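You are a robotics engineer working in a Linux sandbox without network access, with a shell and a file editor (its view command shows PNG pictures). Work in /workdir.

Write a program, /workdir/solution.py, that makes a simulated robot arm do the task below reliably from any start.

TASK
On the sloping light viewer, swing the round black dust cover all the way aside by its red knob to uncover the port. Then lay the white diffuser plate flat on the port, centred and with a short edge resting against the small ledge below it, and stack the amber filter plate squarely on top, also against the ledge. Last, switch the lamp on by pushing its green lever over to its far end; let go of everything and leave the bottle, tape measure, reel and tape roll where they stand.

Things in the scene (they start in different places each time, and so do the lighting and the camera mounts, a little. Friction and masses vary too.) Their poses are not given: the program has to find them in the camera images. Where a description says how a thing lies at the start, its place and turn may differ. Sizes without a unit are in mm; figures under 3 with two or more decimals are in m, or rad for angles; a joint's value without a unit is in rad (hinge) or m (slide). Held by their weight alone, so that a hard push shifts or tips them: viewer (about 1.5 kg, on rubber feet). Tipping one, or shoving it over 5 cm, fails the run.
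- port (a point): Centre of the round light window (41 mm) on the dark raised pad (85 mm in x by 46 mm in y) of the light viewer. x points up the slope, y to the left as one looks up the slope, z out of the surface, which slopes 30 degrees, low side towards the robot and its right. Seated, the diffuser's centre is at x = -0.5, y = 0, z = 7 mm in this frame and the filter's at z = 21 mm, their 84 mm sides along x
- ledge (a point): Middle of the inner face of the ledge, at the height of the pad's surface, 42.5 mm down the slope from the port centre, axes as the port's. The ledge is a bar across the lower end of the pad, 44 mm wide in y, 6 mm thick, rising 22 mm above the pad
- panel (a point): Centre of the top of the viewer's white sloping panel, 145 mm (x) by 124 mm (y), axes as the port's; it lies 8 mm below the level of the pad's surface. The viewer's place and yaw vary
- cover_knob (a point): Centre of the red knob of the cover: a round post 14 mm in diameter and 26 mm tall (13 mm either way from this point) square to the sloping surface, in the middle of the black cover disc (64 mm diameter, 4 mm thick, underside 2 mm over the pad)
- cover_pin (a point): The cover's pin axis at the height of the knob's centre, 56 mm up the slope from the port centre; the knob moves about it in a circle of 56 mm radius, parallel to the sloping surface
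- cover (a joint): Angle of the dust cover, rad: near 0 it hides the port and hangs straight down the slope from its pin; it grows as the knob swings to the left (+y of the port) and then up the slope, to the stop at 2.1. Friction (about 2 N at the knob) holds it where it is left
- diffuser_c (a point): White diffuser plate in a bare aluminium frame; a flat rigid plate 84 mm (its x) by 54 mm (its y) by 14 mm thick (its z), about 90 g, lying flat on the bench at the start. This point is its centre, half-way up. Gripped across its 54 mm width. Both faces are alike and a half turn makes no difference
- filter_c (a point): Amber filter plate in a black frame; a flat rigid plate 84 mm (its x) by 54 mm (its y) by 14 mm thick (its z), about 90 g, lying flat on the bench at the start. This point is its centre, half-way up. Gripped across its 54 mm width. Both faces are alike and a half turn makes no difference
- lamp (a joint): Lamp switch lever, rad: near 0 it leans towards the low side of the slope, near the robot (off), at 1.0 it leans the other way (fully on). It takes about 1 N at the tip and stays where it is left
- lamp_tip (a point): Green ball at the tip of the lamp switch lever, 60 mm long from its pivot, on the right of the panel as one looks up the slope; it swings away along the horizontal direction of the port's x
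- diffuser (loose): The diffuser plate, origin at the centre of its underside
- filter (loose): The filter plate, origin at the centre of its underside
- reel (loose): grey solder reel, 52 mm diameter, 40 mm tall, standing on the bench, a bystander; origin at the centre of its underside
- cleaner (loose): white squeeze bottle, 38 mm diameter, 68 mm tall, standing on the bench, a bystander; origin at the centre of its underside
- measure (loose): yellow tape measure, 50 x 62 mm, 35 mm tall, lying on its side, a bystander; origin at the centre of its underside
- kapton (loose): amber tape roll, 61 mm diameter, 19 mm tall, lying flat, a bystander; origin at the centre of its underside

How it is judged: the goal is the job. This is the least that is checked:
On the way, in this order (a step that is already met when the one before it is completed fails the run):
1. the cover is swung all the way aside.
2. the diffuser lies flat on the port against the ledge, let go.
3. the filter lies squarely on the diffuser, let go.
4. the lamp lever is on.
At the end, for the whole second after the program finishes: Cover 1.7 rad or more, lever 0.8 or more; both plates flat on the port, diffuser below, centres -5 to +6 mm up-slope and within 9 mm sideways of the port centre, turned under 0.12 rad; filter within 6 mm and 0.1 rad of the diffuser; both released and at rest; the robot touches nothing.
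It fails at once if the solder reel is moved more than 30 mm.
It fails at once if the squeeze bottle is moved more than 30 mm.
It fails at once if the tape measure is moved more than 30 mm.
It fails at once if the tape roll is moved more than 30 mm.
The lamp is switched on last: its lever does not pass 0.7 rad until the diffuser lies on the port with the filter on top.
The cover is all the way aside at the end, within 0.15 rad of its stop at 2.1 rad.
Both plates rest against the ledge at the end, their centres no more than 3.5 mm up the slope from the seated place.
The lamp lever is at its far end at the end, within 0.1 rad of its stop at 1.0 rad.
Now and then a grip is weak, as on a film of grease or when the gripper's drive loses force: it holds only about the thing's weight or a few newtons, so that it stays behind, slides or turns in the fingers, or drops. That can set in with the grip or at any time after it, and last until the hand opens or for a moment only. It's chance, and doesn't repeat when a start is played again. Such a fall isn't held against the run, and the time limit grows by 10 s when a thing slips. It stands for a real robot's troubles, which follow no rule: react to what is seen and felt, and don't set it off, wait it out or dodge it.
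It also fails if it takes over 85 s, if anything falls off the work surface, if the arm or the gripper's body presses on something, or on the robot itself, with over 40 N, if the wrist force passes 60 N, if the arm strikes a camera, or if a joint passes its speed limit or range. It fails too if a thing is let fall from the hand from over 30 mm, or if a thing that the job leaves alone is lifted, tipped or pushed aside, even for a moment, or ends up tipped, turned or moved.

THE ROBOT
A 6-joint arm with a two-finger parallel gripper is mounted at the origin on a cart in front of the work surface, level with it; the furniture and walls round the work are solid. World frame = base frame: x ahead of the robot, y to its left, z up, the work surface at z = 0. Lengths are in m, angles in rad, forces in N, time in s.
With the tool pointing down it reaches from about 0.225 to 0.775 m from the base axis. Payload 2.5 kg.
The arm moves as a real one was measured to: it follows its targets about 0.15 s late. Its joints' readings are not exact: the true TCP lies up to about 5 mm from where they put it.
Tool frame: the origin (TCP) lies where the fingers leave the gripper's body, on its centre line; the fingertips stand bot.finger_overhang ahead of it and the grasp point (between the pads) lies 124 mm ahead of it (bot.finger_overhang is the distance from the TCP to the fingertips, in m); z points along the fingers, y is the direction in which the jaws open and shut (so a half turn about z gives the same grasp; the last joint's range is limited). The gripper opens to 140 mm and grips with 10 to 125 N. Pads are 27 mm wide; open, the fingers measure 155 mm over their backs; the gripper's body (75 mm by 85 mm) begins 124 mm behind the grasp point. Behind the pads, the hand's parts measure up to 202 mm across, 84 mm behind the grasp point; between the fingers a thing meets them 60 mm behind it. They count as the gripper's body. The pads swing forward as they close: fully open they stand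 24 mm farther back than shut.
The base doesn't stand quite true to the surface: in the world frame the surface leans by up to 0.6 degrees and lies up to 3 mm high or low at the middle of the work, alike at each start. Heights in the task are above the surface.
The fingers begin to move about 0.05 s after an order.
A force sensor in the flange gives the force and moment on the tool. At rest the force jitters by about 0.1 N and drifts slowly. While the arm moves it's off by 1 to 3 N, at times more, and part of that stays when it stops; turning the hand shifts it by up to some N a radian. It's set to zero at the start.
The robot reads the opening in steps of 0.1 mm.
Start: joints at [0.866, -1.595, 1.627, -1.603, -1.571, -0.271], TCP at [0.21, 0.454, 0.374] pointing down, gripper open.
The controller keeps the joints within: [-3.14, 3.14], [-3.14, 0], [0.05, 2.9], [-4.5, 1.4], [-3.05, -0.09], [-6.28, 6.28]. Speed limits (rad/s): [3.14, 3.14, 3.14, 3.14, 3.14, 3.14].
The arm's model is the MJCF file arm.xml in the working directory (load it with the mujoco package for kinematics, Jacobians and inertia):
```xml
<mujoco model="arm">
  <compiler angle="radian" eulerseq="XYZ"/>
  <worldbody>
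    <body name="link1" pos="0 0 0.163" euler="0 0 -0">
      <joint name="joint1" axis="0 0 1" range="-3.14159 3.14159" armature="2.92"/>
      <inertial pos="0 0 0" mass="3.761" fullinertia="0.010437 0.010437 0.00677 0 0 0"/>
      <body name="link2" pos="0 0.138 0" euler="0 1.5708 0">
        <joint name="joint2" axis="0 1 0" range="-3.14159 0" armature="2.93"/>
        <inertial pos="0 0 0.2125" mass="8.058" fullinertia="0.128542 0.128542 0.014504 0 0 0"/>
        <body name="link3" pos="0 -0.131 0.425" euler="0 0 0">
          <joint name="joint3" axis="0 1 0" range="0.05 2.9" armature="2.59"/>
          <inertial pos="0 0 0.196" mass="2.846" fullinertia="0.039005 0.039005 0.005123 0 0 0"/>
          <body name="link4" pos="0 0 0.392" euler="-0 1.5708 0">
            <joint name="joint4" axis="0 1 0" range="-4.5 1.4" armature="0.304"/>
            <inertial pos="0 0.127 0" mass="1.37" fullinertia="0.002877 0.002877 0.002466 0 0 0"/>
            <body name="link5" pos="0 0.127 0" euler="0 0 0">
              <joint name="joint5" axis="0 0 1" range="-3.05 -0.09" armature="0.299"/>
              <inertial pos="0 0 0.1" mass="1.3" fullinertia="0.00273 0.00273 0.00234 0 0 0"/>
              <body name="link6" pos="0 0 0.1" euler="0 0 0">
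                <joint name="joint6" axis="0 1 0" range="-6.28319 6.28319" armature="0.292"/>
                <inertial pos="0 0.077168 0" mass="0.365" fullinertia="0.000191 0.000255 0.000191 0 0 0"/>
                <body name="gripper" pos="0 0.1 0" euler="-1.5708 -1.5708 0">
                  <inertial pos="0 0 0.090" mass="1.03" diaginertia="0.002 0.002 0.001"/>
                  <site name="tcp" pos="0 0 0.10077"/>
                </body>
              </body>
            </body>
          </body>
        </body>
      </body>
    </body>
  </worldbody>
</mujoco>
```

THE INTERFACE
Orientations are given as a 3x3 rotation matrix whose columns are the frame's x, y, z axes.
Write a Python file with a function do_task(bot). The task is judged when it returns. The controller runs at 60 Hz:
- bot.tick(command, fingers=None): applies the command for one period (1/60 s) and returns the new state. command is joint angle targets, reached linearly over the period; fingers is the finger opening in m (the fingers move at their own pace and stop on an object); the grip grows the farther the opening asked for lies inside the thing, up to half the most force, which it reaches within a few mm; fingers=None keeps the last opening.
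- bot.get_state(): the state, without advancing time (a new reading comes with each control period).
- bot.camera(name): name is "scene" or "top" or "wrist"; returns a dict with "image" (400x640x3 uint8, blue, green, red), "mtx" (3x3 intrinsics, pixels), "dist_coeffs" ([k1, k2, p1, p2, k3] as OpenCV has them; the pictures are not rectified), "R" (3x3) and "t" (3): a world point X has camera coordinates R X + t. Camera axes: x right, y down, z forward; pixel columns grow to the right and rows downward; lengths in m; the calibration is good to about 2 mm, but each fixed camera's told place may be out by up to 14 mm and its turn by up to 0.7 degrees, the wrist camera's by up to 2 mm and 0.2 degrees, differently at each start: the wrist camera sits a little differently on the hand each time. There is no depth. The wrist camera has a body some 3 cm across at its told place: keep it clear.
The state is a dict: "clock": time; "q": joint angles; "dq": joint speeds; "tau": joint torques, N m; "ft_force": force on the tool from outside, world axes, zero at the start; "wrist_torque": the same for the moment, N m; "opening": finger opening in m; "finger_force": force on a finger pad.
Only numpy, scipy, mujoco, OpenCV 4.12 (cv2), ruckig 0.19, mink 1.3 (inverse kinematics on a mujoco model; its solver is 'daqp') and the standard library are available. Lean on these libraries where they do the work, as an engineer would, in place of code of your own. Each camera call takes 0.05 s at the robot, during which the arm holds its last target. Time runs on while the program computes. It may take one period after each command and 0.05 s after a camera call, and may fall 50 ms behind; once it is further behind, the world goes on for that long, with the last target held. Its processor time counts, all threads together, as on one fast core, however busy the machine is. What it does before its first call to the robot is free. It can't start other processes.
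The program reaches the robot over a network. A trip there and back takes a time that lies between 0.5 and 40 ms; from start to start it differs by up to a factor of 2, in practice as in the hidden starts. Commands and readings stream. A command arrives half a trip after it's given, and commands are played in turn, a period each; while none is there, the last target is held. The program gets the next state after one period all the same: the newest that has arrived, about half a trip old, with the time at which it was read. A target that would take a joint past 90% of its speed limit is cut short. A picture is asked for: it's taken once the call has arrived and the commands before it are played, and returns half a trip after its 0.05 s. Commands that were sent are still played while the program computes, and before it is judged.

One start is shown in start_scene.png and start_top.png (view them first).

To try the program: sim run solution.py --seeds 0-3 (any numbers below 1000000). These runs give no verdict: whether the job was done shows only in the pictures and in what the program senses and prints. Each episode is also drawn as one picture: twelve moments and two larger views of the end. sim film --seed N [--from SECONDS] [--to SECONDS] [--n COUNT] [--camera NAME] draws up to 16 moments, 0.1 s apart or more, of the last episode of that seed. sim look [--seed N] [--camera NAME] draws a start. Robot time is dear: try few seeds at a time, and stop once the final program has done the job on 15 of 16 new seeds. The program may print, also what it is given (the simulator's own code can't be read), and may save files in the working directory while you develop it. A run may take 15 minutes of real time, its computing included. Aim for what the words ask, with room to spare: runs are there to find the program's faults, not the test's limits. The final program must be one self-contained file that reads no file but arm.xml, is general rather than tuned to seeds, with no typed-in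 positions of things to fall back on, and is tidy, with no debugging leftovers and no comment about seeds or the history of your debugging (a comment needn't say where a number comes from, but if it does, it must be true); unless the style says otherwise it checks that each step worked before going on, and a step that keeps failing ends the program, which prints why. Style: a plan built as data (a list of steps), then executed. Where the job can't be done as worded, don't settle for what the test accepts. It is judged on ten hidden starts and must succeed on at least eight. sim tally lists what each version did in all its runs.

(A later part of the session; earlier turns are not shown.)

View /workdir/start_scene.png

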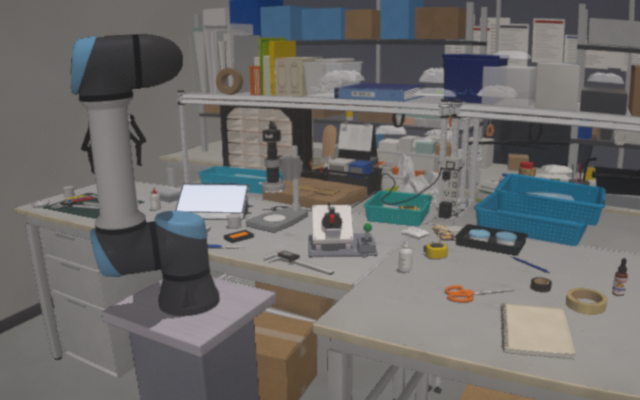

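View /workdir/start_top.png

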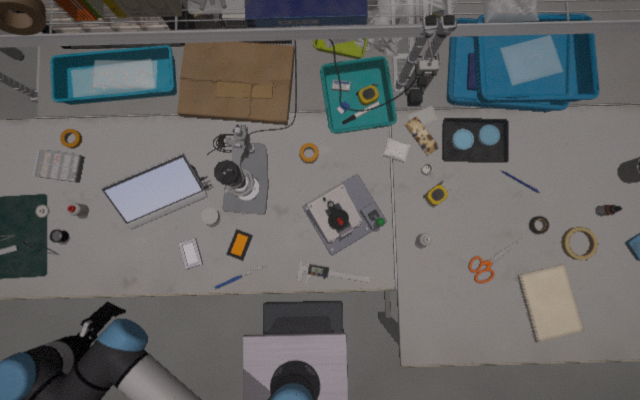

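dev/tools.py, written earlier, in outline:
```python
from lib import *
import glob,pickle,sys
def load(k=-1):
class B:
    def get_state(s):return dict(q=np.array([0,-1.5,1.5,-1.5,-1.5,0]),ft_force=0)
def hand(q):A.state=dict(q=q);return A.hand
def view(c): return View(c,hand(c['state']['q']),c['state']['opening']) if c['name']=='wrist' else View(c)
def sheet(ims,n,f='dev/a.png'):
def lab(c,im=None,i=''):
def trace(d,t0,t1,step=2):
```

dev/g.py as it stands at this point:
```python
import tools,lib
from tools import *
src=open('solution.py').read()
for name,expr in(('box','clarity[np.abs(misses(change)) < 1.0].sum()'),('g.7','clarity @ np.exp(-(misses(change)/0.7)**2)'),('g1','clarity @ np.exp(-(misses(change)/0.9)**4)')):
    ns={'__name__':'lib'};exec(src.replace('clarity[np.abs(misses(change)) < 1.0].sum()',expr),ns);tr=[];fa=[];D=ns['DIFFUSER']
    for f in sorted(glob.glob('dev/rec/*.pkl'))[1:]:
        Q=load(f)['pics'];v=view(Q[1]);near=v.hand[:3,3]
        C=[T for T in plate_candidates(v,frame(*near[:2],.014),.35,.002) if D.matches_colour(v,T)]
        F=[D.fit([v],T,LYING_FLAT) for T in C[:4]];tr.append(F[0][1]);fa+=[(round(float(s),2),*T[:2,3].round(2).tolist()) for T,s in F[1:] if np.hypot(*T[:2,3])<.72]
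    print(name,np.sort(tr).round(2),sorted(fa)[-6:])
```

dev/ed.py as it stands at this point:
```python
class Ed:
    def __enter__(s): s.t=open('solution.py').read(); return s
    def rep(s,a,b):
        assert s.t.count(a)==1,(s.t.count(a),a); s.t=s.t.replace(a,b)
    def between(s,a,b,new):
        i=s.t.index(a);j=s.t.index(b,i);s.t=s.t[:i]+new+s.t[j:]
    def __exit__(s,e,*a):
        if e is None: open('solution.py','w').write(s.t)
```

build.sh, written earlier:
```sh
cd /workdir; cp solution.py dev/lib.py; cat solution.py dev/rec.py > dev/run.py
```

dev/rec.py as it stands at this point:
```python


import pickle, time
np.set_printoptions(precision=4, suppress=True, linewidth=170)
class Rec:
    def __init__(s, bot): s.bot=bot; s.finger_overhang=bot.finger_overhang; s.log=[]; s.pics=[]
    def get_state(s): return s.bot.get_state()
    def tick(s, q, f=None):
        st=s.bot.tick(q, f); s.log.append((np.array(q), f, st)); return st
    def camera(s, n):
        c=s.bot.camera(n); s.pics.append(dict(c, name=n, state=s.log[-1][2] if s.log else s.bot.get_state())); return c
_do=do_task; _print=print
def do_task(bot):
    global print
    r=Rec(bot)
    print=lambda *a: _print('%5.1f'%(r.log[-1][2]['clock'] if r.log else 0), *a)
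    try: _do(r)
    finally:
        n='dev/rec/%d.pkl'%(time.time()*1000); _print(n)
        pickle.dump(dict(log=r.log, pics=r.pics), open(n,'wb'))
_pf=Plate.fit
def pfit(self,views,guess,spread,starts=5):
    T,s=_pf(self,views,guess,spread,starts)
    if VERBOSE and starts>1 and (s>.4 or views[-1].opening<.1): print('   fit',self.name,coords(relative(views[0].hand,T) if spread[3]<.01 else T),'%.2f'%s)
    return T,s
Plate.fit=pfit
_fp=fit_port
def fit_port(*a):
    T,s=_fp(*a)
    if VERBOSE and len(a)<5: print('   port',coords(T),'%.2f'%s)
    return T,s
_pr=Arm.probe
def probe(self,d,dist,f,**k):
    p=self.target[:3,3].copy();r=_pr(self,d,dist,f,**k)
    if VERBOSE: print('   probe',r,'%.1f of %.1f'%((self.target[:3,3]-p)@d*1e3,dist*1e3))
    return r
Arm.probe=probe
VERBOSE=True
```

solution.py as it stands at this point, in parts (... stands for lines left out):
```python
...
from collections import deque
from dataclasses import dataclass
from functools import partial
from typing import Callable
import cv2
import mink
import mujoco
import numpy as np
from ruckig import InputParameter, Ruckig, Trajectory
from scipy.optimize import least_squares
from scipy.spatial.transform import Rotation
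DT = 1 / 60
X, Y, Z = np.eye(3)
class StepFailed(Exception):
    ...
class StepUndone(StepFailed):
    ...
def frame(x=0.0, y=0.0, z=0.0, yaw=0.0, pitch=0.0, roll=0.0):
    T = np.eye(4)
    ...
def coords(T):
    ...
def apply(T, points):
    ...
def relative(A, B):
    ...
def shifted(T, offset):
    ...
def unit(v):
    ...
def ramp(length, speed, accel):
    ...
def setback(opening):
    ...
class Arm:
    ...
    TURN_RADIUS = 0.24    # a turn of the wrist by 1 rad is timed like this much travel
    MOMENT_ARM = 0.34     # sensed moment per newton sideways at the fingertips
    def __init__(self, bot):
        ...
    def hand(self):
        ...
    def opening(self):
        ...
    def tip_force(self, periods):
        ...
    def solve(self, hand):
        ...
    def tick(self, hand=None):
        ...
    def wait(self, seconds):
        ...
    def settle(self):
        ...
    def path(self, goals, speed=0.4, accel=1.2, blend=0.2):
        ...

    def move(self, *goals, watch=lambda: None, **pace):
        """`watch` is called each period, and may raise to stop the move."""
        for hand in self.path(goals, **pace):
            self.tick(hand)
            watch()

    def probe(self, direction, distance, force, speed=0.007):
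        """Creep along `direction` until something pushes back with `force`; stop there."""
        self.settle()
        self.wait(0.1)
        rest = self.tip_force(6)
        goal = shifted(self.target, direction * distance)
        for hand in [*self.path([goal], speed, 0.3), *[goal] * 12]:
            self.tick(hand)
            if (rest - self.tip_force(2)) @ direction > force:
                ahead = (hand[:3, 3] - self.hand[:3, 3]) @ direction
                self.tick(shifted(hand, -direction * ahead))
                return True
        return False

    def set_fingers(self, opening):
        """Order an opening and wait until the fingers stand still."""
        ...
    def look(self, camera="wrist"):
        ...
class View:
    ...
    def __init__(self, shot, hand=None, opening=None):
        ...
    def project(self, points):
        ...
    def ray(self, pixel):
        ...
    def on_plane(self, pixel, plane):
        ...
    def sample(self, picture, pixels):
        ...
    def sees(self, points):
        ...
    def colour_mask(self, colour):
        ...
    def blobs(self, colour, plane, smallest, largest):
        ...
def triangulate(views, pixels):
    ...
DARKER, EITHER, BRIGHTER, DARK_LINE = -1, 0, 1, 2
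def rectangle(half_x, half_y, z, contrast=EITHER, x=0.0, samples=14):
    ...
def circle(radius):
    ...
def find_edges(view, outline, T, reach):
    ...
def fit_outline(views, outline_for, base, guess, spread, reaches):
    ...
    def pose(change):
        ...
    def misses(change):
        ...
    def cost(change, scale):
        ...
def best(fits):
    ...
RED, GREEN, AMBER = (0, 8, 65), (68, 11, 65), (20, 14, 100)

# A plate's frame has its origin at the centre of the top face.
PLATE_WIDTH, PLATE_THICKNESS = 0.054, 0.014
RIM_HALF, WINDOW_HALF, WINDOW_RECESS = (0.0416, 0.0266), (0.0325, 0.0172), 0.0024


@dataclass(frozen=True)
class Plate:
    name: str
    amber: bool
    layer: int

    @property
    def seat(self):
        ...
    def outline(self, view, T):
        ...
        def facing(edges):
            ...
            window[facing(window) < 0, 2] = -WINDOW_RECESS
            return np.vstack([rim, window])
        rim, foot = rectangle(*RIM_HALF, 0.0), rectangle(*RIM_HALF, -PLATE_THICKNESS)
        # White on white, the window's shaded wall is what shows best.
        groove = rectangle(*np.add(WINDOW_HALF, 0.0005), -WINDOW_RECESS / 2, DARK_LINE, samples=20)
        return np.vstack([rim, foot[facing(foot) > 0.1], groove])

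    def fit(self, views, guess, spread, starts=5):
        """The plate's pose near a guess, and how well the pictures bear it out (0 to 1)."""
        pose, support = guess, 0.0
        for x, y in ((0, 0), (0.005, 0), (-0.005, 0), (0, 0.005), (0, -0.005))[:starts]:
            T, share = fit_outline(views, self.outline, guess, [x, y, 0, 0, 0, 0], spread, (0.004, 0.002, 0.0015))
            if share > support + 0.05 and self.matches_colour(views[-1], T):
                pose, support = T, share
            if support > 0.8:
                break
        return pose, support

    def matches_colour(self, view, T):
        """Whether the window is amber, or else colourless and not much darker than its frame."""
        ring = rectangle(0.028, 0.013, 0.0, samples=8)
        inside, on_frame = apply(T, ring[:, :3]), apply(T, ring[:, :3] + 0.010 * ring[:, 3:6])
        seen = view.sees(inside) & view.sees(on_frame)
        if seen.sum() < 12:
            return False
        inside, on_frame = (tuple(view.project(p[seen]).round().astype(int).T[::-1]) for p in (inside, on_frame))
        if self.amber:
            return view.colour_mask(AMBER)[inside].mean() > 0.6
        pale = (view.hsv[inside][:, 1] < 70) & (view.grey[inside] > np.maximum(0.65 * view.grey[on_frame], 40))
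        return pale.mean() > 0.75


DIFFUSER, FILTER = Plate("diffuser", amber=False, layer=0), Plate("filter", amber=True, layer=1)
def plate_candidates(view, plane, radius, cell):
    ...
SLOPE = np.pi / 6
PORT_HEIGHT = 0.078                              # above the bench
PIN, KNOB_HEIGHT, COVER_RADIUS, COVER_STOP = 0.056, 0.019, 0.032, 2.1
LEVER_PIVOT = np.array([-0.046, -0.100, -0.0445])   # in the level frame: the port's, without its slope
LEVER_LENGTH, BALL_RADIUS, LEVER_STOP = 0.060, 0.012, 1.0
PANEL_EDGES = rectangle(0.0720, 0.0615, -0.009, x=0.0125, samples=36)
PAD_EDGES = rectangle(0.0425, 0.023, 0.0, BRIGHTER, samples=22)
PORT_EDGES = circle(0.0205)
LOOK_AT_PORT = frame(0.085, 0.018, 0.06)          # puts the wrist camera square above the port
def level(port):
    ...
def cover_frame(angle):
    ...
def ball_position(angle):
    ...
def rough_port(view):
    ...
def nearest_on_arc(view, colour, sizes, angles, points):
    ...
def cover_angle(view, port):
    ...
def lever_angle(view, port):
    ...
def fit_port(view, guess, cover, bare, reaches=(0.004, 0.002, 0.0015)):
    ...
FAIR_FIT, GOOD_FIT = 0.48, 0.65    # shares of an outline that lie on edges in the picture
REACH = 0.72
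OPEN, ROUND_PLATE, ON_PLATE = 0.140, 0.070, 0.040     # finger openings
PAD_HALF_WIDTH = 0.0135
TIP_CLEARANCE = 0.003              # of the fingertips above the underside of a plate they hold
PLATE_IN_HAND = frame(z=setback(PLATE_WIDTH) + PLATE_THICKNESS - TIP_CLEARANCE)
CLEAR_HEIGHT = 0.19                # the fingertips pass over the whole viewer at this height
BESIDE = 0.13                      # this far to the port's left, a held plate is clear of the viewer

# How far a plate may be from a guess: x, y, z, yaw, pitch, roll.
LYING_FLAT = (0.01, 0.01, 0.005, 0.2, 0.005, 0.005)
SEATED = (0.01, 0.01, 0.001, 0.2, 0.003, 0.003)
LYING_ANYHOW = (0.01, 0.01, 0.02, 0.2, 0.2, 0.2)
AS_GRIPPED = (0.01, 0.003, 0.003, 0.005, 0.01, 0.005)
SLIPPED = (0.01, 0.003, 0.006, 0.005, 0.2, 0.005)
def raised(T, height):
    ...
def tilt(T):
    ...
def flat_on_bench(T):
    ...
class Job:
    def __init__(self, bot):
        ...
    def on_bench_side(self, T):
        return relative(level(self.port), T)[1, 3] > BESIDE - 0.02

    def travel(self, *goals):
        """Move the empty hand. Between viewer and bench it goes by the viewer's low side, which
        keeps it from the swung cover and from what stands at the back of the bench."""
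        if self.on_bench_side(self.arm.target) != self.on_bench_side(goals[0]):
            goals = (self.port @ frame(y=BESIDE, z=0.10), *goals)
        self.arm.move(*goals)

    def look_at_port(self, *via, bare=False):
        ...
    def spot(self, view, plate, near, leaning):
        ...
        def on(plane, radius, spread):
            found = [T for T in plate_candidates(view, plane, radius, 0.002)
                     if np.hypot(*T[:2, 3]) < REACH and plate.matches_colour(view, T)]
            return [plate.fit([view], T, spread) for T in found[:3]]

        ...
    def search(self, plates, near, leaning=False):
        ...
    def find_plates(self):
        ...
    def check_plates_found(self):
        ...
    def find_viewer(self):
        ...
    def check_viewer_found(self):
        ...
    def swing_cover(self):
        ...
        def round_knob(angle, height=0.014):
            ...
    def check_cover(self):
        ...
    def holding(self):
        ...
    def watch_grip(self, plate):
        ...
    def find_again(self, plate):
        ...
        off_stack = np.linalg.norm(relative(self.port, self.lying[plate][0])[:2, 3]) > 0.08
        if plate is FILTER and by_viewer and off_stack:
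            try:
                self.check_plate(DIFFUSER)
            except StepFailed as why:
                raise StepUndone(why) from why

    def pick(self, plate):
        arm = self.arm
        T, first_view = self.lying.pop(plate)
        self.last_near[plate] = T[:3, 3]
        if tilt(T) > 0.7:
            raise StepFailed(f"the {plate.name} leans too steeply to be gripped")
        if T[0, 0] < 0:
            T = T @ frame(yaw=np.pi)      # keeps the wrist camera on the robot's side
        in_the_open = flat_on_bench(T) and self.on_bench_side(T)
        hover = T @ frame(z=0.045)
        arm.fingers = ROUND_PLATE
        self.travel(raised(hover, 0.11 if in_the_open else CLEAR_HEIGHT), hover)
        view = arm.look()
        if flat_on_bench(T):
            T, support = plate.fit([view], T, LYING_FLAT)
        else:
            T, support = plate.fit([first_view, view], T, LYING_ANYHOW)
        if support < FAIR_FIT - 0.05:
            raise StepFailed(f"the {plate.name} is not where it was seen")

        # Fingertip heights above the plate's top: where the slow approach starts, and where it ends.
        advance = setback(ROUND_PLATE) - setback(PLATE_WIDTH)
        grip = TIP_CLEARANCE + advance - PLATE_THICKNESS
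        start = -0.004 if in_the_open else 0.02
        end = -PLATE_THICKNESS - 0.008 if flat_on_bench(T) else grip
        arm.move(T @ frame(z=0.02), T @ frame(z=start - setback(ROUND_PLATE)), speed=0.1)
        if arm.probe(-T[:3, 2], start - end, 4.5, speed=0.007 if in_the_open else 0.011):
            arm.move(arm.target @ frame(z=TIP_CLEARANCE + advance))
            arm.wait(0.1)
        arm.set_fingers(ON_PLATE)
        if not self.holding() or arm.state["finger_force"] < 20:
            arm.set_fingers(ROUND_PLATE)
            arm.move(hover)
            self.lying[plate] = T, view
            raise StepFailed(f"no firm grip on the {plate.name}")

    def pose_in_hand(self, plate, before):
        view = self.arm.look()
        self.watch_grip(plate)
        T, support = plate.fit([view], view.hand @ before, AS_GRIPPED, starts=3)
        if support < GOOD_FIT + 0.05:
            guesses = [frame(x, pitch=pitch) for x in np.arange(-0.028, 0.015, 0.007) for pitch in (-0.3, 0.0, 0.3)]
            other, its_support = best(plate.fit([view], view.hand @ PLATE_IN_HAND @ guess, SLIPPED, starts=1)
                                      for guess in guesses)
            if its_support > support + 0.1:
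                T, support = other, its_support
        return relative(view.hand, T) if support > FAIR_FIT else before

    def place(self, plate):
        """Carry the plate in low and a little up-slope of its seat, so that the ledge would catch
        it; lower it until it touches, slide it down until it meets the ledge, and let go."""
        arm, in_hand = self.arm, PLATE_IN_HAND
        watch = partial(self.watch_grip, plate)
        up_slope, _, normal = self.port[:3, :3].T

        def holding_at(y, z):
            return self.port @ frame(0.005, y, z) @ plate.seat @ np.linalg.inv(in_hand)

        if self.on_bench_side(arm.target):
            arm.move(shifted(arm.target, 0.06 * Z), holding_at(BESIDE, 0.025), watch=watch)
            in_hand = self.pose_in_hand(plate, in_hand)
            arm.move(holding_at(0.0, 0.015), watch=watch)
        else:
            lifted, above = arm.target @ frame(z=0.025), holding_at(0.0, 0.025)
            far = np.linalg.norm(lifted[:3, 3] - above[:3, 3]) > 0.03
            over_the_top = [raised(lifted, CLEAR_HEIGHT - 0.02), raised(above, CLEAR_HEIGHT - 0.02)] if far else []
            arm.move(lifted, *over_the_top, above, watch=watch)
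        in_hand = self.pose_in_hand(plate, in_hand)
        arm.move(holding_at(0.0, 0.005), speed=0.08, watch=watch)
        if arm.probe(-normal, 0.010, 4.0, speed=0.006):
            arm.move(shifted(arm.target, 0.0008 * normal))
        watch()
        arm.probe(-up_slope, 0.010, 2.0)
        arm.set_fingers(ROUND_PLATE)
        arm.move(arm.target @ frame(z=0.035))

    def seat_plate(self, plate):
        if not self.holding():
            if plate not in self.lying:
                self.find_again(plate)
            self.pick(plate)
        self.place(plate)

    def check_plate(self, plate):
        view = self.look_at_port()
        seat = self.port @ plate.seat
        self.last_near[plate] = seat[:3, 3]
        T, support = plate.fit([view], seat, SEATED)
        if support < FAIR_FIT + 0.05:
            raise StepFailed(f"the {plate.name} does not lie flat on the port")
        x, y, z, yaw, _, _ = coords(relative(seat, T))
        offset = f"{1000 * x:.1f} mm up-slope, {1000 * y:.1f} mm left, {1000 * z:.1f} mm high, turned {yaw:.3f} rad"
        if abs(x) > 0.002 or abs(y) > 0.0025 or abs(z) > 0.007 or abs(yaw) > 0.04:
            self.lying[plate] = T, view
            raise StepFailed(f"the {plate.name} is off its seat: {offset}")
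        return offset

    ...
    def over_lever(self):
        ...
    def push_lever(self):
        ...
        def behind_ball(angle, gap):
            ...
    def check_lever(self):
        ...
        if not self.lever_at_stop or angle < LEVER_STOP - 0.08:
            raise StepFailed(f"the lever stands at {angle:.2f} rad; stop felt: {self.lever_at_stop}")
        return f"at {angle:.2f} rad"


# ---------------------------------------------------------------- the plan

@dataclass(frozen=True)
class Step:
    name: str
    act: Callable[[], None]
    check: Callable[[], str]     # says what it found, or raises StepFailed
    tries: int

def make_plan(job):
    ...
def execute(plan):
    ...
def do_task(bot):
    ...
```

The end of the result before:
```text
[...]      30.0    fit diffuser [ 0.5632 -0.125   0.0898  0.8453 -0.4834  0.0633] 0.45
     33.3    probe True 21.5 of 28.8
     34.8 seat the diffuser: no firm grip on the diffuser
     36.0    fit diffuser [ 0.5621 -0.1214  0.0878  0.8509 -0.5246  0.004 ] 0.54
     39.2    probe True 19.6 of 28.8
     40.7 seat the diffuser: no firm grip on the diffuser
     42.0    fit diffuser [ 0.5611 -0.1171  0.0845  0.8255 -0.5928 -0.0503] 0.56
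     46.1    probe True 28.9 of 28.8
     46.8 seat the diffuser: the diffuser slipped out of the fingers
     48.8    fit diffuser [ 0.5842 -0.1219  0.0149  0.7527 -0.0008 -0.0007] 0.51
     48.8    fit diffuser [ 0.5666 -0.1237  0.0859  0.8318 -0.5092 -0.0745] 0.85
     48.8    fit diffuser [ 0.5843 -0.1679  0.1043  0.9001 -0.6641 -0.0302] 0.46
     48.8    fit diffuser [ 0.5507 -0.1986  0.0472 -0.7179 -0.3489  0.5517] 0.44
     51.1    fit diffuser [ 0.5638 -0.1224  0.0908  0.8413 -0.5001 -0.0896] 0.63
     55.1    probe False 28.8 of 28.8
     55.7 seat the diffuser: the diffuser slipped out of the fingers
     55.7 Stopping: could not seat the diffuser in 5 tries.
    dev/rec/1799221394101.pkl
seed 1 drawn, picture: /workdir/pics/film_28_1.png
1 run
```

```bash
cd /workdir; cat > dev/g.py <<'E'
from tools import *
d=load('dev/rec/1799221330582.pkl');e=load('dev/rec/1799221394101.pkl')
sheet([lab(c,c['image'][:330,110:570],i) for D in(d,e) for i,c in enumerate(D['pics']) if c['state']['clock']>23],4)
trace(e,24.2,27.2,4)
for q,f,s in d['log']:
    if 25.6<s['clock']<26.8 and round(s['clock']*60)%4==0:print(round(s['clock'],2),hand(s['q'])[:3,3],f,s['opening'],s['finger_force'])
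E
python dev/g.py; sim film --seed 14 --from 25.7 --to 27.2 --n 12 --camera top
```

View /workdir/dev/a.png

```text
24.21 [ 0.1 -0.2  0.1] [ 0. -0.  0.] [0. 0. 0.] [0. 0. 0.] 50.5 63.4
24.34 [ 0.1 -0.2  0.1] [ 0.02 -0.16  0.01] [ 0.1 -0.  -0.1] [-0.02 -0.   -0.01] 50.5 63.4
24.41 [ 0.1 -0.2 -1.1] [ 0.04 -0.19  0.02] [ 0.   0.2 -0.2] [-0.   -0.01 -0.01] 50.5 63.4
24.48 [ 0.2 -0.2 -5. ] [ 0.09 -0.26 -0.2 ] [ 0.3 -0.1  0.7] [ 0.   -0.13 -0.01] 57.8 0.0
24.54 [ 0.2 -0.2 -8.9] [ 0.15 -0.38 -1.6 ] [ 0.3 -0.8  0.5] [-0.   -0.13  0.  ] 58.0 0.0
24.61 [  0.2  -0.2 -10.1] [ 0.18 -0.34 -4.45] [ 1.1 -0.6  0.3] [ 0.   -0.13 -0.01] 58.0 0.0
24.68 [  0.2  -0.2 -10.1] [ 0.16 -0.22 -7.27] [ 0.9  1.9 19.5] [ 0.45 -0.18  0.02] 52.4 15.6
24.74 [  0.2  -0.2 -10.1] [ 0.43 -1.51 -7.24] [-0.5  9.  44.8] [ 3.62  0.43 -0.07] 49.2 59.3
24.81 [  0.2  -0.2 -10.1] [ 0.52 -1.91 -7.32] [-0.7  9.8 49.6] [ 3.99  0.5  -0.08] 49.2 59.9
24.88 [  0.2  -0.2 -10.1] [ 0.54 -2.1  -7.34] [-1.2 10.2 51.4] [ 4.17  0.52 -0.08] 49.2 60.2
24.94 [  0.2  -0.2 -10.1] [ 0.56 -2.16 -7.36] [-1.  10.2 51.8] [ 4.23  0.52 -0.08] 49.2 60.3
25.01 [  0.2  -0.2 -10.1] [ 0.56 -2.19 -7.37] [-1. 10. 52.] [ 4.27  0.52 -0.06] 49.2 60.3
25.07 [  0.2  -0.2 -10.1] [ 0.58 -2.21 -7.37] [-0.9 10.2 52.2] [ 4.28  0.52 -0.08] 49.2 60.3
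25.14 [  0.2  -0.2 -10.1] [ 0.57 -2.21 -7.38] [-1.  10.3 52.3] [ 4.29  0.52 -0.08] 49.2 60.3
25.21 [  0.2  -0.2 -10.1] [ 0.57 -2.22 -7.35] [-1.  10.3 52.4] [ 4.29  0.52 -0.07] 49.2 60.4
25.27 [  0.2  -0.2 -10.1] [ 0.58 -2.23 -7.35] [-1.1 10.3 52.5] [ 4.3   0.52 -0.06] 49.2 60.4
25.34 [  0.2  -0.2 -10.1] [ 0.58 -2.23 -7.35] [-1.  10.4 52.2] [ 4.3   0.53 -0.08] 49.2 60.4
25.41 [  0.2  -0.2 -10.1] [ 0.58 -2.22 -7.37] [-1.1 10.4 52.1] [ 4.3   0.52 -0.07] 49.2 60.4
25.48 [  0.2  -0.2 -10.3] [ 0.59 -2.21 -7.37] [-0.8 10.4 52.2] [ 4.3   0.52 -0.07] 49.2 60.4
25.54 [  0.2  -0.2 -10.7] [ 0.58 -2.23 -7.38] [-1.2 10.8 53.4] [ 4.47  0.55 -0.08] 49.2 60.5
25.61 [ 0.2 -0.2 -7.4] [ 0.59 -2.26 -7.45] [-1.  12.9 58.5] [ 5.21  0.6  -0.07] 49.2 61.1
25.68 [ 0.2 -0.2 -7. ] [ 0.52 -2.2  -7.27] [-1.1  8.2 44.7] [ 3.59  0.56 -0.06] 49.2 59.9
25.74 [ 0.2 -0.2 -6.6] [ 0.46 -1.96 -6.72] [ 0.1 -4.3 16.1] [-0.85  0.14 -0.  ] 48.6 59.8
25.81 [ 0.2 -0.2 -6.6] [ 0.41 -1.33 -6.5 ] [ 0.9 -1.7  7.8] [-0.41 -0.09 -0.  ] 48.4 59.6
25.88 [ 0.2 -0.2 -6.6] [ 0.32 -0.85 -6.43] [ 1.3 -1.4  4.7] [-0.26 -0.08 -0.01] 48.4 59.5
25.94 [ 0.2 -0.2 -6.6] [ 0.28 -0.65 -6.39] [ 1.  -1.2  3.9] [-0.25 -0.05  0.02] 48.4 59.4
26.01 [ 0.2 -0.2 -6.6] [ 0.29 -0.72 -6.31] [ 7.2  7.8 36.2] [ 5.04 -1.23 -0.06] 45.0 17.4
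26.07 [ 0.2 -0.2 -6.6] [ 0.46 -1.14 -5.62] [ 0.8  0.  17.4] [ 0.83 -0.12  0.  ] 40.7 17.5
26.14 [ 0.2 -0.2 -6.6] [ 0.46 -1.14 -5.6 ] [ 0.5 -0.3 16.5] [ 0.68 -0.12  0.  ] 40.7 17.3
26.21 [ 0.2 -0.2 -6.6] [ 0.46 -1.13 -5.59] [ 0.8 -0.3 16.4] [ 0.65 -0.12  0.01] 40.7 17.3
26.27 [ 0.2 -0.2 -6.6] [ 0.44 -1.14 -5.59] [ 0.8 -0.3 16.5] [ 0.64 -0.13 -0.  ] 40.7 17.3
26.34 [ 0.2 -0.2 -6.6] [ 0.45 -1.13 -5.59] [ 0.8 -0.1 16.5] [ 0.65 -0.13  0.  ] 40.7 17.3
26.41 [ 0.2 -0.2 -6.6] [ 0.45 -1.13 -5.59] [ 0.6 -0.2 16.4] [ 0.64 -0.11 -0.01] 40.7 17.3
26.48 [ 0.2 -0.2 -6.6] [ 0.45 -1.13 -5.6 ] [ 0.8 -0.1 16.4] [ 0.63 -0.12  0.  ] 40.7 17.3
26.54 [ 0.2 -0.2 -6.6] [ 0.47 -1.12 -5.6 ] [ 0.6 -0.1 16.2] [ 0.63 -0.12 -0.  ] 40.7 17.3
26.61 [-0.1 -0.2 -6.6] [ 0.45 -1.12 -5.61] [ 0.4 -0.1 16.3] [ 0.65 -0.14  0.01] 40.7 17.3
26.68 [-0.6 -0.2 -6.6] [ 0.43 -1.14 -5.58] [ 1.5 -0.2 16.6] [ 0.66 -0.42 -0.01] 40.7 17.2
26.74 [-1.1 -0.2 -6.6] [ 0.32 -1.17 -5.58] [ 2.4 -2.  14.9] [-0.02 -0.78 -0.02] 40.6 14.9
26.81 [ 0.3 -0.2 -6.6] [ 0.22 -1.21 -5.56] [ 4.1 -1.3 15.7] [ 0.3  -1.38 -0.06] 40.6 15.5
26.88 [ 0.3 -0.2 -6.6] [ 0.15 -0.73 -6.02] [ 0.2 -0.1  0.2] [ 0.   -0.08  0.  ] 50.5 0.0
26.94 [ 0.3 -0.2 -6.6] [ 0.11 -0.24 -6.52] [ 0.3 -0.5 -0.1] [-0.01 -0.14  0.01] 67.1 0.0
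27.01 [ 0.3 -0.2 -6.6] [ 0.23 -0.21 -6.6 ] [ 0.4 -0.6 -0.1] [ 0.   -0.14  0.01] 69.9 0.0
27.07 [ 0.3 -0.2 -6.6] [ 0.27 -0.2  -6.62] [ 0.5 -0.7 -0.3] [-0.03 -0.13  0.01] 69.9 0.0
27.14 [ 0.3 -0.2 -5.5] [ 0.29 -0.2  -6.62] [ 0.3 -0.8 -0.2] [-0.02 -0.14  0.01] 69.9 0.0
25.67 [0.46   0.016  0.0787] 0.04 0.050518 63.071361780166626
25.73 [ 0.4517 -0.0063  0.082 ] 0.04 0.050518 63.07171583175659
25.8 [ 0.4434 -0.0287  0.0852] 0.04 0.050518 63.072474002838135
25.87 [ 0.4353 -0.051   0.0884] 0.04 0.050518 63.07329297065735
25.93 [ 0.4274 -0.0728  0.0916] 0.058 0.050518 63.075867891311646
26.0 [ 0.4203 -0.0927  0.0947] 0.058 0.057754 0.0
26.07 [ 0.4143 -0.1094  0.0975] 0.058 0.058022000000000004 0.0
26.13 [ 0.4096 -0.1222  0.0997] 0.04 0.058022000000000004 0.0
26.2 [ 0.4065 -0.1306  0.1012] 0.04 0.048106 0.0
26.27 [ 0.4048 -0.1352  0.102 ] 0.04 0.040066000000000004 0.0
26.33 [ 0.404  -0.1372  0.1024] 0.04 0.040066000000000004 0.0
26.4 [ 0.4036 -0.138   0.1027] 0.04 0.040066000000000004 0.0
26.47 [ 0.4035 -0.1382  0.1027] 0.04 0.040066000000000004 0.0
26.53 [ 0.4035 -0.1384  0.1028] 0.04 0.040066000000000004 0.0
26.6 [ 0.4034 -0.1384  0.1028] 0.04 0.040066000000000004 0.0
26.73 [ 0.4034 -0.1384  0.1028] 0.14 0.040066000000000004 0.0
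picture: /workdir/pics/part_0_14.png
```

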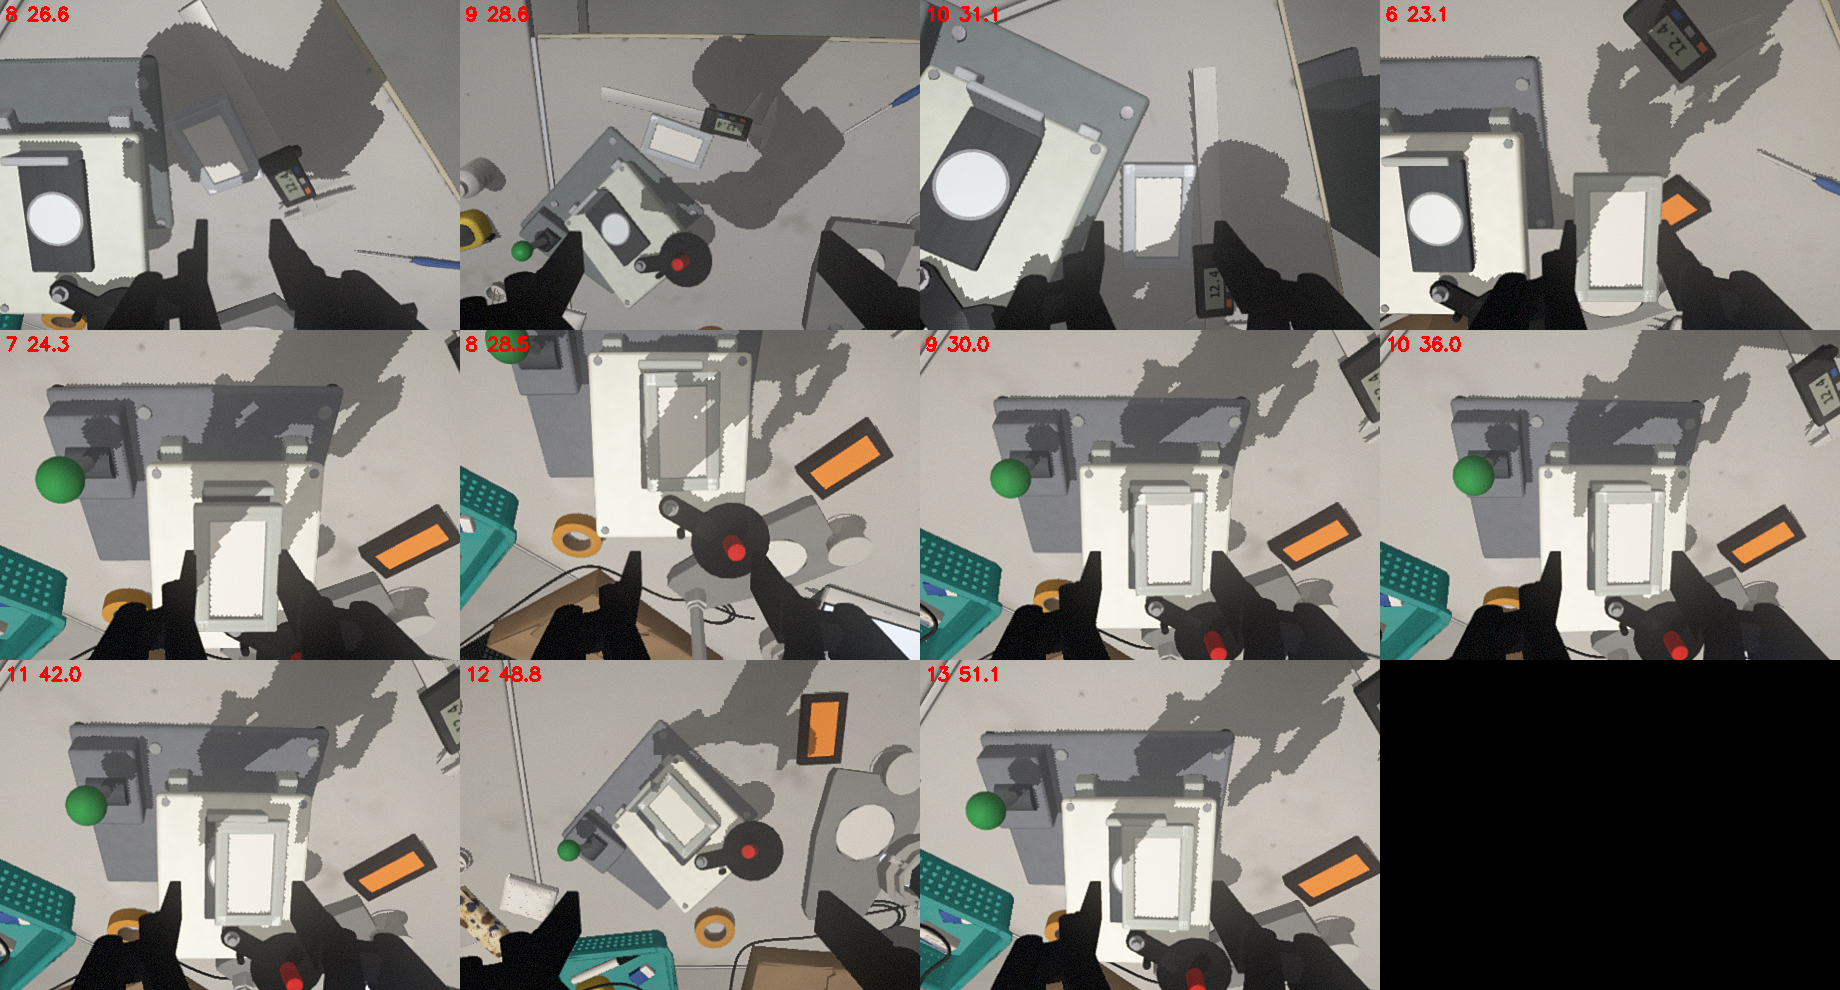

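```bash
cd /workdir; cat > dev/e.py <<'E'
from ed import *
with Ed() as e:
    e.between("    def fit(self, views","    def matches_colour",'''    def fit(self, views, guesses, spread):
        """The plate's pose near one of the guesses, and how well the pictures bear it out (0 to 1).
        A later guess must do clearly better to be preferred."""
        pose, support = None, 0.0
        for guess in guesses:
            T, share = fit_outline(views, self.outline, guess, np.zeros(6), spread, (0.004, 0.002, 0.0015))
            if share > support + 0.05 and self.matches_colour(views[-1], T):
                pose, support = T, share
            if support > 0.7:
                break
        return pose, support

    def fit_near(self, views, T, spread):
        """As fit(), for a plate that may lie a few centimetres from T, in the same plane."""
        def guesses():
            yield T
            for centre in plate_candidates(views[-1], T, 0.03, 0.0015)[:1] or [T]:
                yield from around(centre)
        return self.fit(views, guesses(), spread)

''')
    e.rep('''@dataclass(frozen=True)
class Plate:''','''def around(T):
    return [T @ frame(x, y) for x, y in ((0, 0), (0.005, 0), (-0.005, 0), (0, 0.005), (0, -0.005))]


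@dataclass(frozen=True)
class Plate:''')
    e.rep("plate.fit([view], T, spread) for T in found[:3]","plate.fit([view], around(T), spread) for T in found[:3]")
    e.rep("plate.fit([view], T, LYING_FLAT)","plate.fit_near([view], T, LYING_FLAT)")
    e.rep("plate.fit([first_view, view], T, LYING_ANYHOW)","plate.fit_near([first_view, view], T, LYING_ANYHOW)")
    e.rep("plate.fit([view], seat, SEATED)","plate.fit_near([view], seat, SEATED)")
    e.rep('''    def probe(self, direction, distance, force, speed=0.007):
        """Creep along `direction` until something pushes back with `force`; stop there."""''','''    def probe(self, direction, distance, force, speed=0.007, keep_on=lambda: True):
        """Creep along `direction` until something pushes back with `force`; say whether it did."""''')
    e.rep('''                return True
        return False
''','''                return True
            if not keep_on():
                break
        return False
''')
    e.rep("BESIDE = 0.13                      # this far to the port's left, a held plate is clear of the viewer",
          "BESIDE = 0.135                     # this far to the port's left, the hand is clear of the viewer")
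    e.rep("[1, 3] > BESIDE - 0.02","[1, 3] > BESIDE")
    e.rep("frame(y=BESIDE, z=0.10)","frame(y=BESIDE + 0.005, z=0.10)")
    e.between("    def pick(self, plate):","    def seat_plate",'''    def pick(self, plate):
        arm = self.arm
        T, first_view = self.lying.pop(plate)
        self.last_near[plate] = T[:3, 3]
        if tilt(T) > 0.7:
            raise StepFailed(f"the {plate.name} leans too steeply to be gripped")
        if T[0, 0] < 0:
            T = T @ frame(yaw=np.pi)      # keeps the wrist camera on the robot's side
        on_bench = flat_on_bench(T)
        in_the_open = on_bench and self.on_bench_side(T)
        hover = T @ frame(z=0.045)
        arm.fingers = ROUND_PLATE
        self.travel(raised(hover, 0.11 if in_the_open else CLEAR_HEIGHT), hover)
        view = arm.look()
        views, spread = ([view], LYING_FLAT) if on_bench else ([first_view, view], LYING_ANYHOW)
        T, support = plate.fit_near(views, T, spread)
        if support < FAIR_FIT:
            raise StepFailed(f"the {plate.name} is not where it was seen")
        T = T if T[:3, 0] @ hover[:3, 0] > 0 else T @ frame(yaw=np.pi)

        # Fingertip heights above the plate's top. On the bench the slow approach ends by touching it.
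        back_off = TIP_CLEARANCE + setback(ROUND_PLATE) - setback(PLATE_WIDTH)
        slow_from = -0.004 if in_the_open else 0.03 if on_bench else 0.01
        end = -PLATE_THICKNESS + (-0.008 if on_bench else back_off)
        tips = T @ frame(z=-setback(ROUND_PLATE))
        arm.move(tips @ frame(z=0.03), tips @ frame(z=slow_from), speed=0.1)
        if arm.probe(-T[:3, 2], slow_from - end, 4.5, speed=0.007 if in_the_open else 0.011):
            if relative(tips, arm.hand)[2, 3] > -0.005:
                arm.move(hover)
                raise StepFailed(f"something keeps the fingers from getting round the {plate.name}")
            arm.move(arm.target @ frame(z=back_off))
            arm.wait(0.1)
        arm.set_fingers(ON_PLATE)
        if not self.holding() or arm.state["finger_force"] < 20:
            arm.set_fingers(ROUND_PLATE)
            arm.move(hover)
            self.lying[plate] = T, view
            raise StepFailed(f"no firm grip on the {plate.name}")

    def pose_in_hand(self, plate, before):
        """The held plate's pose in the hand frame; it may have slid or turned since `before`."""
        view = self.arm.look()
        self.watch_grip(plate)
        T, support = plate.fit([view], [view.hand @ before], AS_GRIPPED)
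        if support < GOOD_FIT:
            guesses = [view.hand @ PLATE_IN_HAND @ frame(x, pitch=pitch)
                       for pitch in (0.0, -0.3, 0.3) for x in np.arange(0.014, -0.03, -0.006)]
            slipped, its_support = plate.fit([view], guesses, SLIPPED)
            if its_support > support + 0.08:
                T, support = slipped, its_support
        return relative(view.hand, T) if support > FAIR_FIT else before

    def place(self, plate):
        """Carry the plate in low and a little up-slope of its seat, so that the ledge would catch
        it; lower it until it touches, slide it down until it meets the ledge, and let go."""
        arm, in_hand = self.arm, PLATE_IN_HAND
        watch = partial(self.watch_grip, plate)
        up_slope, _, normal = self.port[:3, :3].T

        def holding_at(x=0.005, y=0.0, z=0.015):
            return self.port @ frame(x, y, z) @ plate.seat @ np.linalg.inv(in_hand)

        if self.on_bench_side(arm.target):
            arm.move(shifted(arm.target, 0.06 * Z), holding_at(0.025, BESIDE + 0.025), speed=0.3, watch=watch)
            in_hand = self.pose_in_hand(plate, in_hand)
            arm.move(holding_at(), watch=watch)
        else:
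            lifted, above = arm.target @ frame(z=0.02), holding_at(z=0.02)
            far = np.linalg.norm(lifted[:3, 3] - above[:3, 3]) > 0.03
            over_the_top = [raised(lifted, CLEAR_HEIGHT - 0.02), raised(above, CLEAR_HEIGHT - 0.02)] if far else []
            arm.move(lifted, *over_the_top, above, watch=watch)
        in_hand = self.pose_in_hand(plate, in_hand)
        arm.move(holding_at(), watch=watch)
        if arm.probe(-normal, 0.020, 4.0, speed=0.008, keep_on=self.holding):
            arm.move(shifted(arm.target, 0.0008 * normal))
        if self.holding():
            arm.probe(-up_slope, 0.010, 2.0, keep_on=self.holding)
        arm.set_fingers(ROUND_PLATE)
        arm.move(arm.target @ frame(z=0.035))

''')
s=open('dev/rec.py').read()
s=s.replace("def pfit(self,views,guess,spread,starts=5):","def pfit(self,views,guess,spread):").replace("guess,spread,starts)","guess,spread)").replace("starts>1 and (s>.4 or views[-1].opening<.1): print('   fit',self.name,coords(relative(views[0].hand,T) if spread[3]<.01 else T)","(s>.45 or views[-1].opening<.1): print('   fit',self.name,None if T is None else coords(relative(views[0].hand,T) if spread[3]<.01 else T)")
open('dev/rec.py','w').write(s)
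E
python dev/e.py; sh dev/build.sh; cat > dev/g.py <<'E'
from tools import *
import lib
e=load('dev/rec/1799221394101.pkl');P=e['pics'];w=view(P[8]);g=w.hand@np.linalg.inv(LOOK_AT_PORT);p,sp=fit_port(w,g,2.1,False);seat=p@DIFFUSER.seat
print(sp,[coords(relative(seat,T)) for T in plate_candidates(w,seat,.03,.0015)])
T,s=DIFFUSER.fit_near([w],seat,SEATED);print(coords(relative(seat,T)),s)
for y in(.005,.008):
    T2,s=fit_outline([w],DIFFUSER.outline,seat@frame(y=y),np.zeros(6),SEATED,(.004,.002,.0015));print(coords(relative(seat,T2)),s,DIFFUSER.matches_colour(w,T2))
for i in(9,10,11,13):
    T3,s=DIFFUSER.fit_near([w,view(P[i])] if i<11 else [view(P[i-1]),view(P[i])],seat,LYING_ANYHOW);print(coords(relative(seat,T3)),s)
sheet([overlay(w,DIFFUSER.outline(w,T2),T2)],1)
E
python dev/g.py
```

View /workdir/dev/a.png

```text
0.9555136873923702 [array([0.0015, 0.009 , 0.    , 0.    , 0.    , 0.    ])]
[ 0.0005  0.0093 -0.0003  0.0231 -0.      0.    ] 0.7976038269059499
[ 0.0005  0.0051 -0.0005  0.0049 -0.      0.0001] 0.5050152069605168 True
[ 0.0005  0.0093 -0.0002  0.0233 -0.      0.    ] 0.8023466182452805 True
[ 0.0006  0.0095 -0.0004  0.0272  0.0274 -0.0292] 0.782240749669718
[ 0.0006  0.0094 -0.0003  0.0204  0.0273  0.009 ] 0.7842617944322975
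[ 0.0006  0.0129 -0.001   0.0181  0.0209  0.0228] 0.5752859951262332
[ 0.0028 -0.0021  0.0024 -0.0087  0.0689 -0.1538] 0.6494340302801884
```

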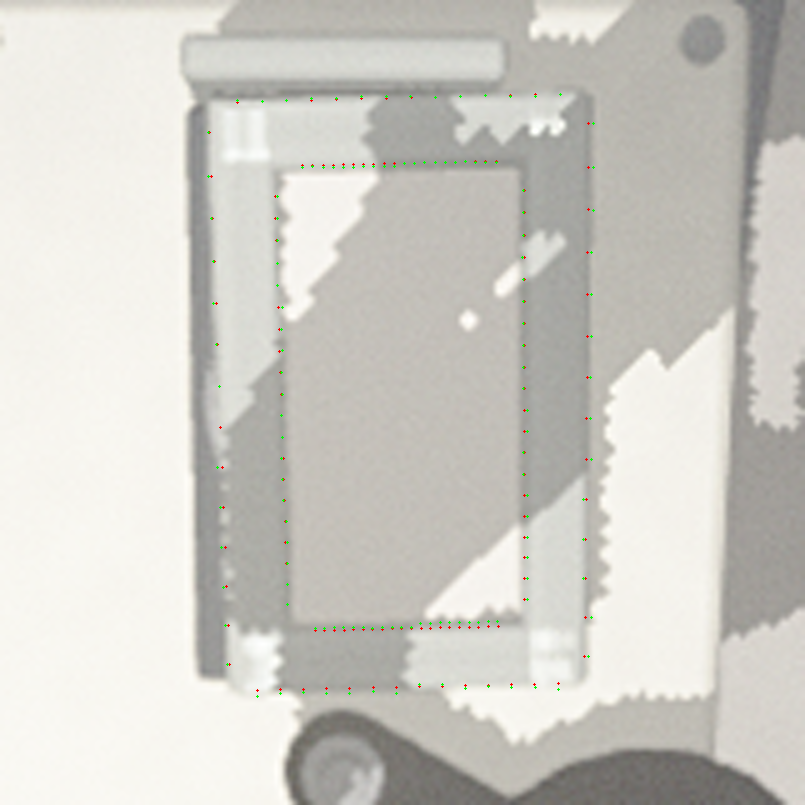

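```bash
cd /workdir; cat > dev/g.py <<'E'
from tools import *
e=load('dev/rec/1799221394101.pkl');trace(e,45.9,47.2,3);print();trace(e,55.0,55.8,3)
E
python dev/g.py
```

```text
45.91 [ 0.2 -0.8 -1.1] [ 0.  0. -0.] [0. 0. 0.] [0. 0. 0.] 70.1 3.5
45.96 [ 0.2 -0.8 -1.1] [ 0.03  0.03 -0.55] [ 0.4  0.3 -0. ] [ 0.02 -0.02 -0.01] 70.1 3.6
46.01 [ 0.2 -0.8 -1.1] [ 0.02  0.03 -0.96] [-0.1  0.5  0.9] [ 0.15 -0.02 -0.02] 70.1 3.7
46.06 [ 0.2 -0.8 -1.1] [ 0.04 -0.02 -1.12] [-0.2  3.3  8.4] [1.22 0.05 0.01] 70.1 5.0
46.11 [ 0.2 -0.8 -0.9] [ 0.04 -0.04 -1.16] [-0.4  4.5 10.4] [1.68 0.09 0.03] 70.1 5.6
46.16 [ 0.2 -0.8  0.6] [ 0.05 -0.07 -1.16] [-0.5  4.5 11.2] [1.78 0.11 0.02] 70.1 5.8
46.21 [ 0.2 -0.8  2.7] [-0.02 -0.05 -0.98] [-0.7  2.2  3.5] [0.76 0.11 0.03] 70.1 4.5
46.26 [ 0.2 -0.8  3.9] [-0.02  0.06 -0.43] [ 0.1 -0.4 -2.7] [-0.4  -0.01 -0.03] 70.1 3.0
46.31 [ 0.2 -0.8  4. ] [-0.    0.11  0.69] [ 0.2  0.6 -2.3] [-0.16 -0.07 -0.07] 70.1 3.3
46.36 [ 0.2 -0.8  4. ] [0.02 0.11 1.83] [ 0.7  0.2 -2.3] [-0.03 -0.08 -0.05] 70.1 3.4
46.41 [ 0.2 -0.8  4. ] [0.05 0.11 2.6 ] [ 0.8  1.1 -2. ] [ 0.05 -0.14 -0.07] 70.1 3.5
46.46 [ 0.2 -0.8  4. ] [0.08 0.1  3.06] [ 1.2  0.8 -1.8] [ 0.08 -0.18 -0.11] 70.1 3.5
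46.51 [ 0.2 -0.8  4. ] [-0.02  0.53  3.1 ] [ 0.2  6.  -3.6] [ 1.62 -0.02 -0.04] 64.3 5.4
46.56 [ 0.2 -0.8  4. ] [ 0.06 -0.19  3.6 ] [0.7 5.6 9.6] [ 2.18 -0.22  0.25] 54.8 61.7
46.61 [ 0.2 -0.8  4. ] [ 0.26 -0.22  3.8 ] [1.1 2.1 6.3] [ 0.99 -0.39  0.24] 54.1 61.8
46.66 [ 0.2 -0.8  4. ] [ 0.26 -0.16  3.83] [0.8 1.8 5.5] [ 0.85 -0.39  0.26] 54.1 61.9
46.71 [ 0.2 -0.8  4.3] [ 0.26 -0.15  3.84] [0.9 1.5 5.2] [ 0.85 -0.39  0.25] 54.0 61.9
46.76 [ 0.2 -0.8  6. ] [ 0.25 -0.13  3.85] [1.  1.4 4.5] [ 0.78 -0.39  0.25] 54.0 61.9
46.81 [ 0.2 -0.8 10.3] [ 0.26 -0.05  4.04] [1.8 2.9 8.2] [ 1.35 -0.64  0.29] 53.7 62.2
46.86 [ 0.2 -0.8 14.2] [0.88 0.12 5.28] [-1.2 -6.8 -3. ] [-2.45  0.19 -0.07] 40.7 0.0
46.91 [ 0.5 -0.8 14.7] [ 0.32 -0.56  7.81] [ 0.3 -6.4 -2.1] [-2.38 -0.11 -0.07] 40.1 0.0
46.96 [ 2.  -0.9 16.8] [ 0.27 -0.8  10.48] [ 1.2 -5.5 -1.2] [-2.4  -0.15 -0.07] 50.0 0.0
47.01 [ 5.  -1.1 21.3] [ 0.5  -0.88 12.58] [ 0.4 -6.5 -1.2] [-2.41 -0.12 -0.06] 62.4 0.0
47.06 [ 9.8 -1.5 28.4] [ 1.29 -0.83 14.76] [ 0.7 -6.1 -2.4] [-2.4  -0.1  -0.07] 74.9 0.0
47.11 [16.2 -1.9 37.9] [ 3.11 -0.86 18.02] [ 0.6 -6.7 -3.6] [-2.4  -0.06 -0.07] 87.4 0.0
47.16 [23.9 -2.5 49.4] [ 6.31 -1.05 23.03] [-0.1 -6.3 -3.7] [-2.38 -0.06 -0.06] 99.8 0.0

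55.01 [ 0.  -0.  -0.3] [ 0. -0. -0.] [0. 0. 0.] [0. 0. 0.] 69.9 0.0
55.06 [ 0.  -0.  -0.3] [-0.01 -0.01 -0.16] [-0.1  0.2  0.2] [ 0.02 -0.01 -0.01] 69.9 0.0
55.11 [ 0.  -0.  -0.3] [ 0.01 -0.01 -0.23] [-0.1  0.1  0.2] [ 0.01  0.01 -0.01] 69.9 0.0
55.16 [ 0.  -0.  -0.3] [-0.   -0.02 -0.27] [0.  0.2 0.2] [ 0.02 -0.01 -0.02] 69.9 0.0
55.21 [ 0.  -0.  -0.3] [ 0.02 -0.03 -0.27] [-0.2  0.3  0.1] [ 0.01  0.   -0.01] 64.1 0.0
55.26 [ 0.  -0.  -0.3] [ 0.   -0.04 -0.29] [-0.4  5.6 25.7] [ 2.01 -0.   -0.02] 52.4 31.7
55.31 [ 0.  -0.  -0.3] [ 0.09 -0.57  0.22] [-0.7  0.9  8.9] [ 0.33  0.21 -0.  ] 50.8 61.3
55.36 [ 0.  -0.  -0.3] [ 0.09 -0.57  0.22] [-0.6  0.5  9.2] [ 0.33  0.19 -0.  ] 50.8 61.3
55.41 [ 0.  -0.  -0.1] [ 0.1  -0.55  0.2 ] [-0.4  0.3  6.3] [ 0.18  0.06 -0.02] 50.7 62.7
55.46 [ 0.  -0.   1.7] [ 0.1  -0.48  0.14] [-0.2 -0.3  6. ] [-0.06  0.03 -0.02] 50.7 63.0
55.51 [ 0. -0.  6.] [-0.01 -0.25  0.21] [-0.3 -0.3 -0.3] [-0.05 -0.   -0.01] 53.3 12.5
55.56 [ 0.  -0.  11.9] [-0.04  0.07  1.04] [ 0.4  0.2 -1.1] [ 0.01 -0.02 -0.  ] 53.7 5.9
55.61 [ 0.  -0.  17.8] [-0.1   0.2   3.44] [-0.2  0.6 -0.7] [-0.   -0.   -0.02] 53.7 4.8
55.66 [ 0.1  0.  22.4] [-0.1   0.2   7.32] [-0.2  0.5 -0.6] [ 0.03  0.02 -0.  ] 53.7 4.3
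55.71 [ 0.3  0.2 24.6] [-0.06  0.13 12.09] [-0.4 -0.1 -0.2] [0.16 0.01 0.  ] 53.6 0.2
```

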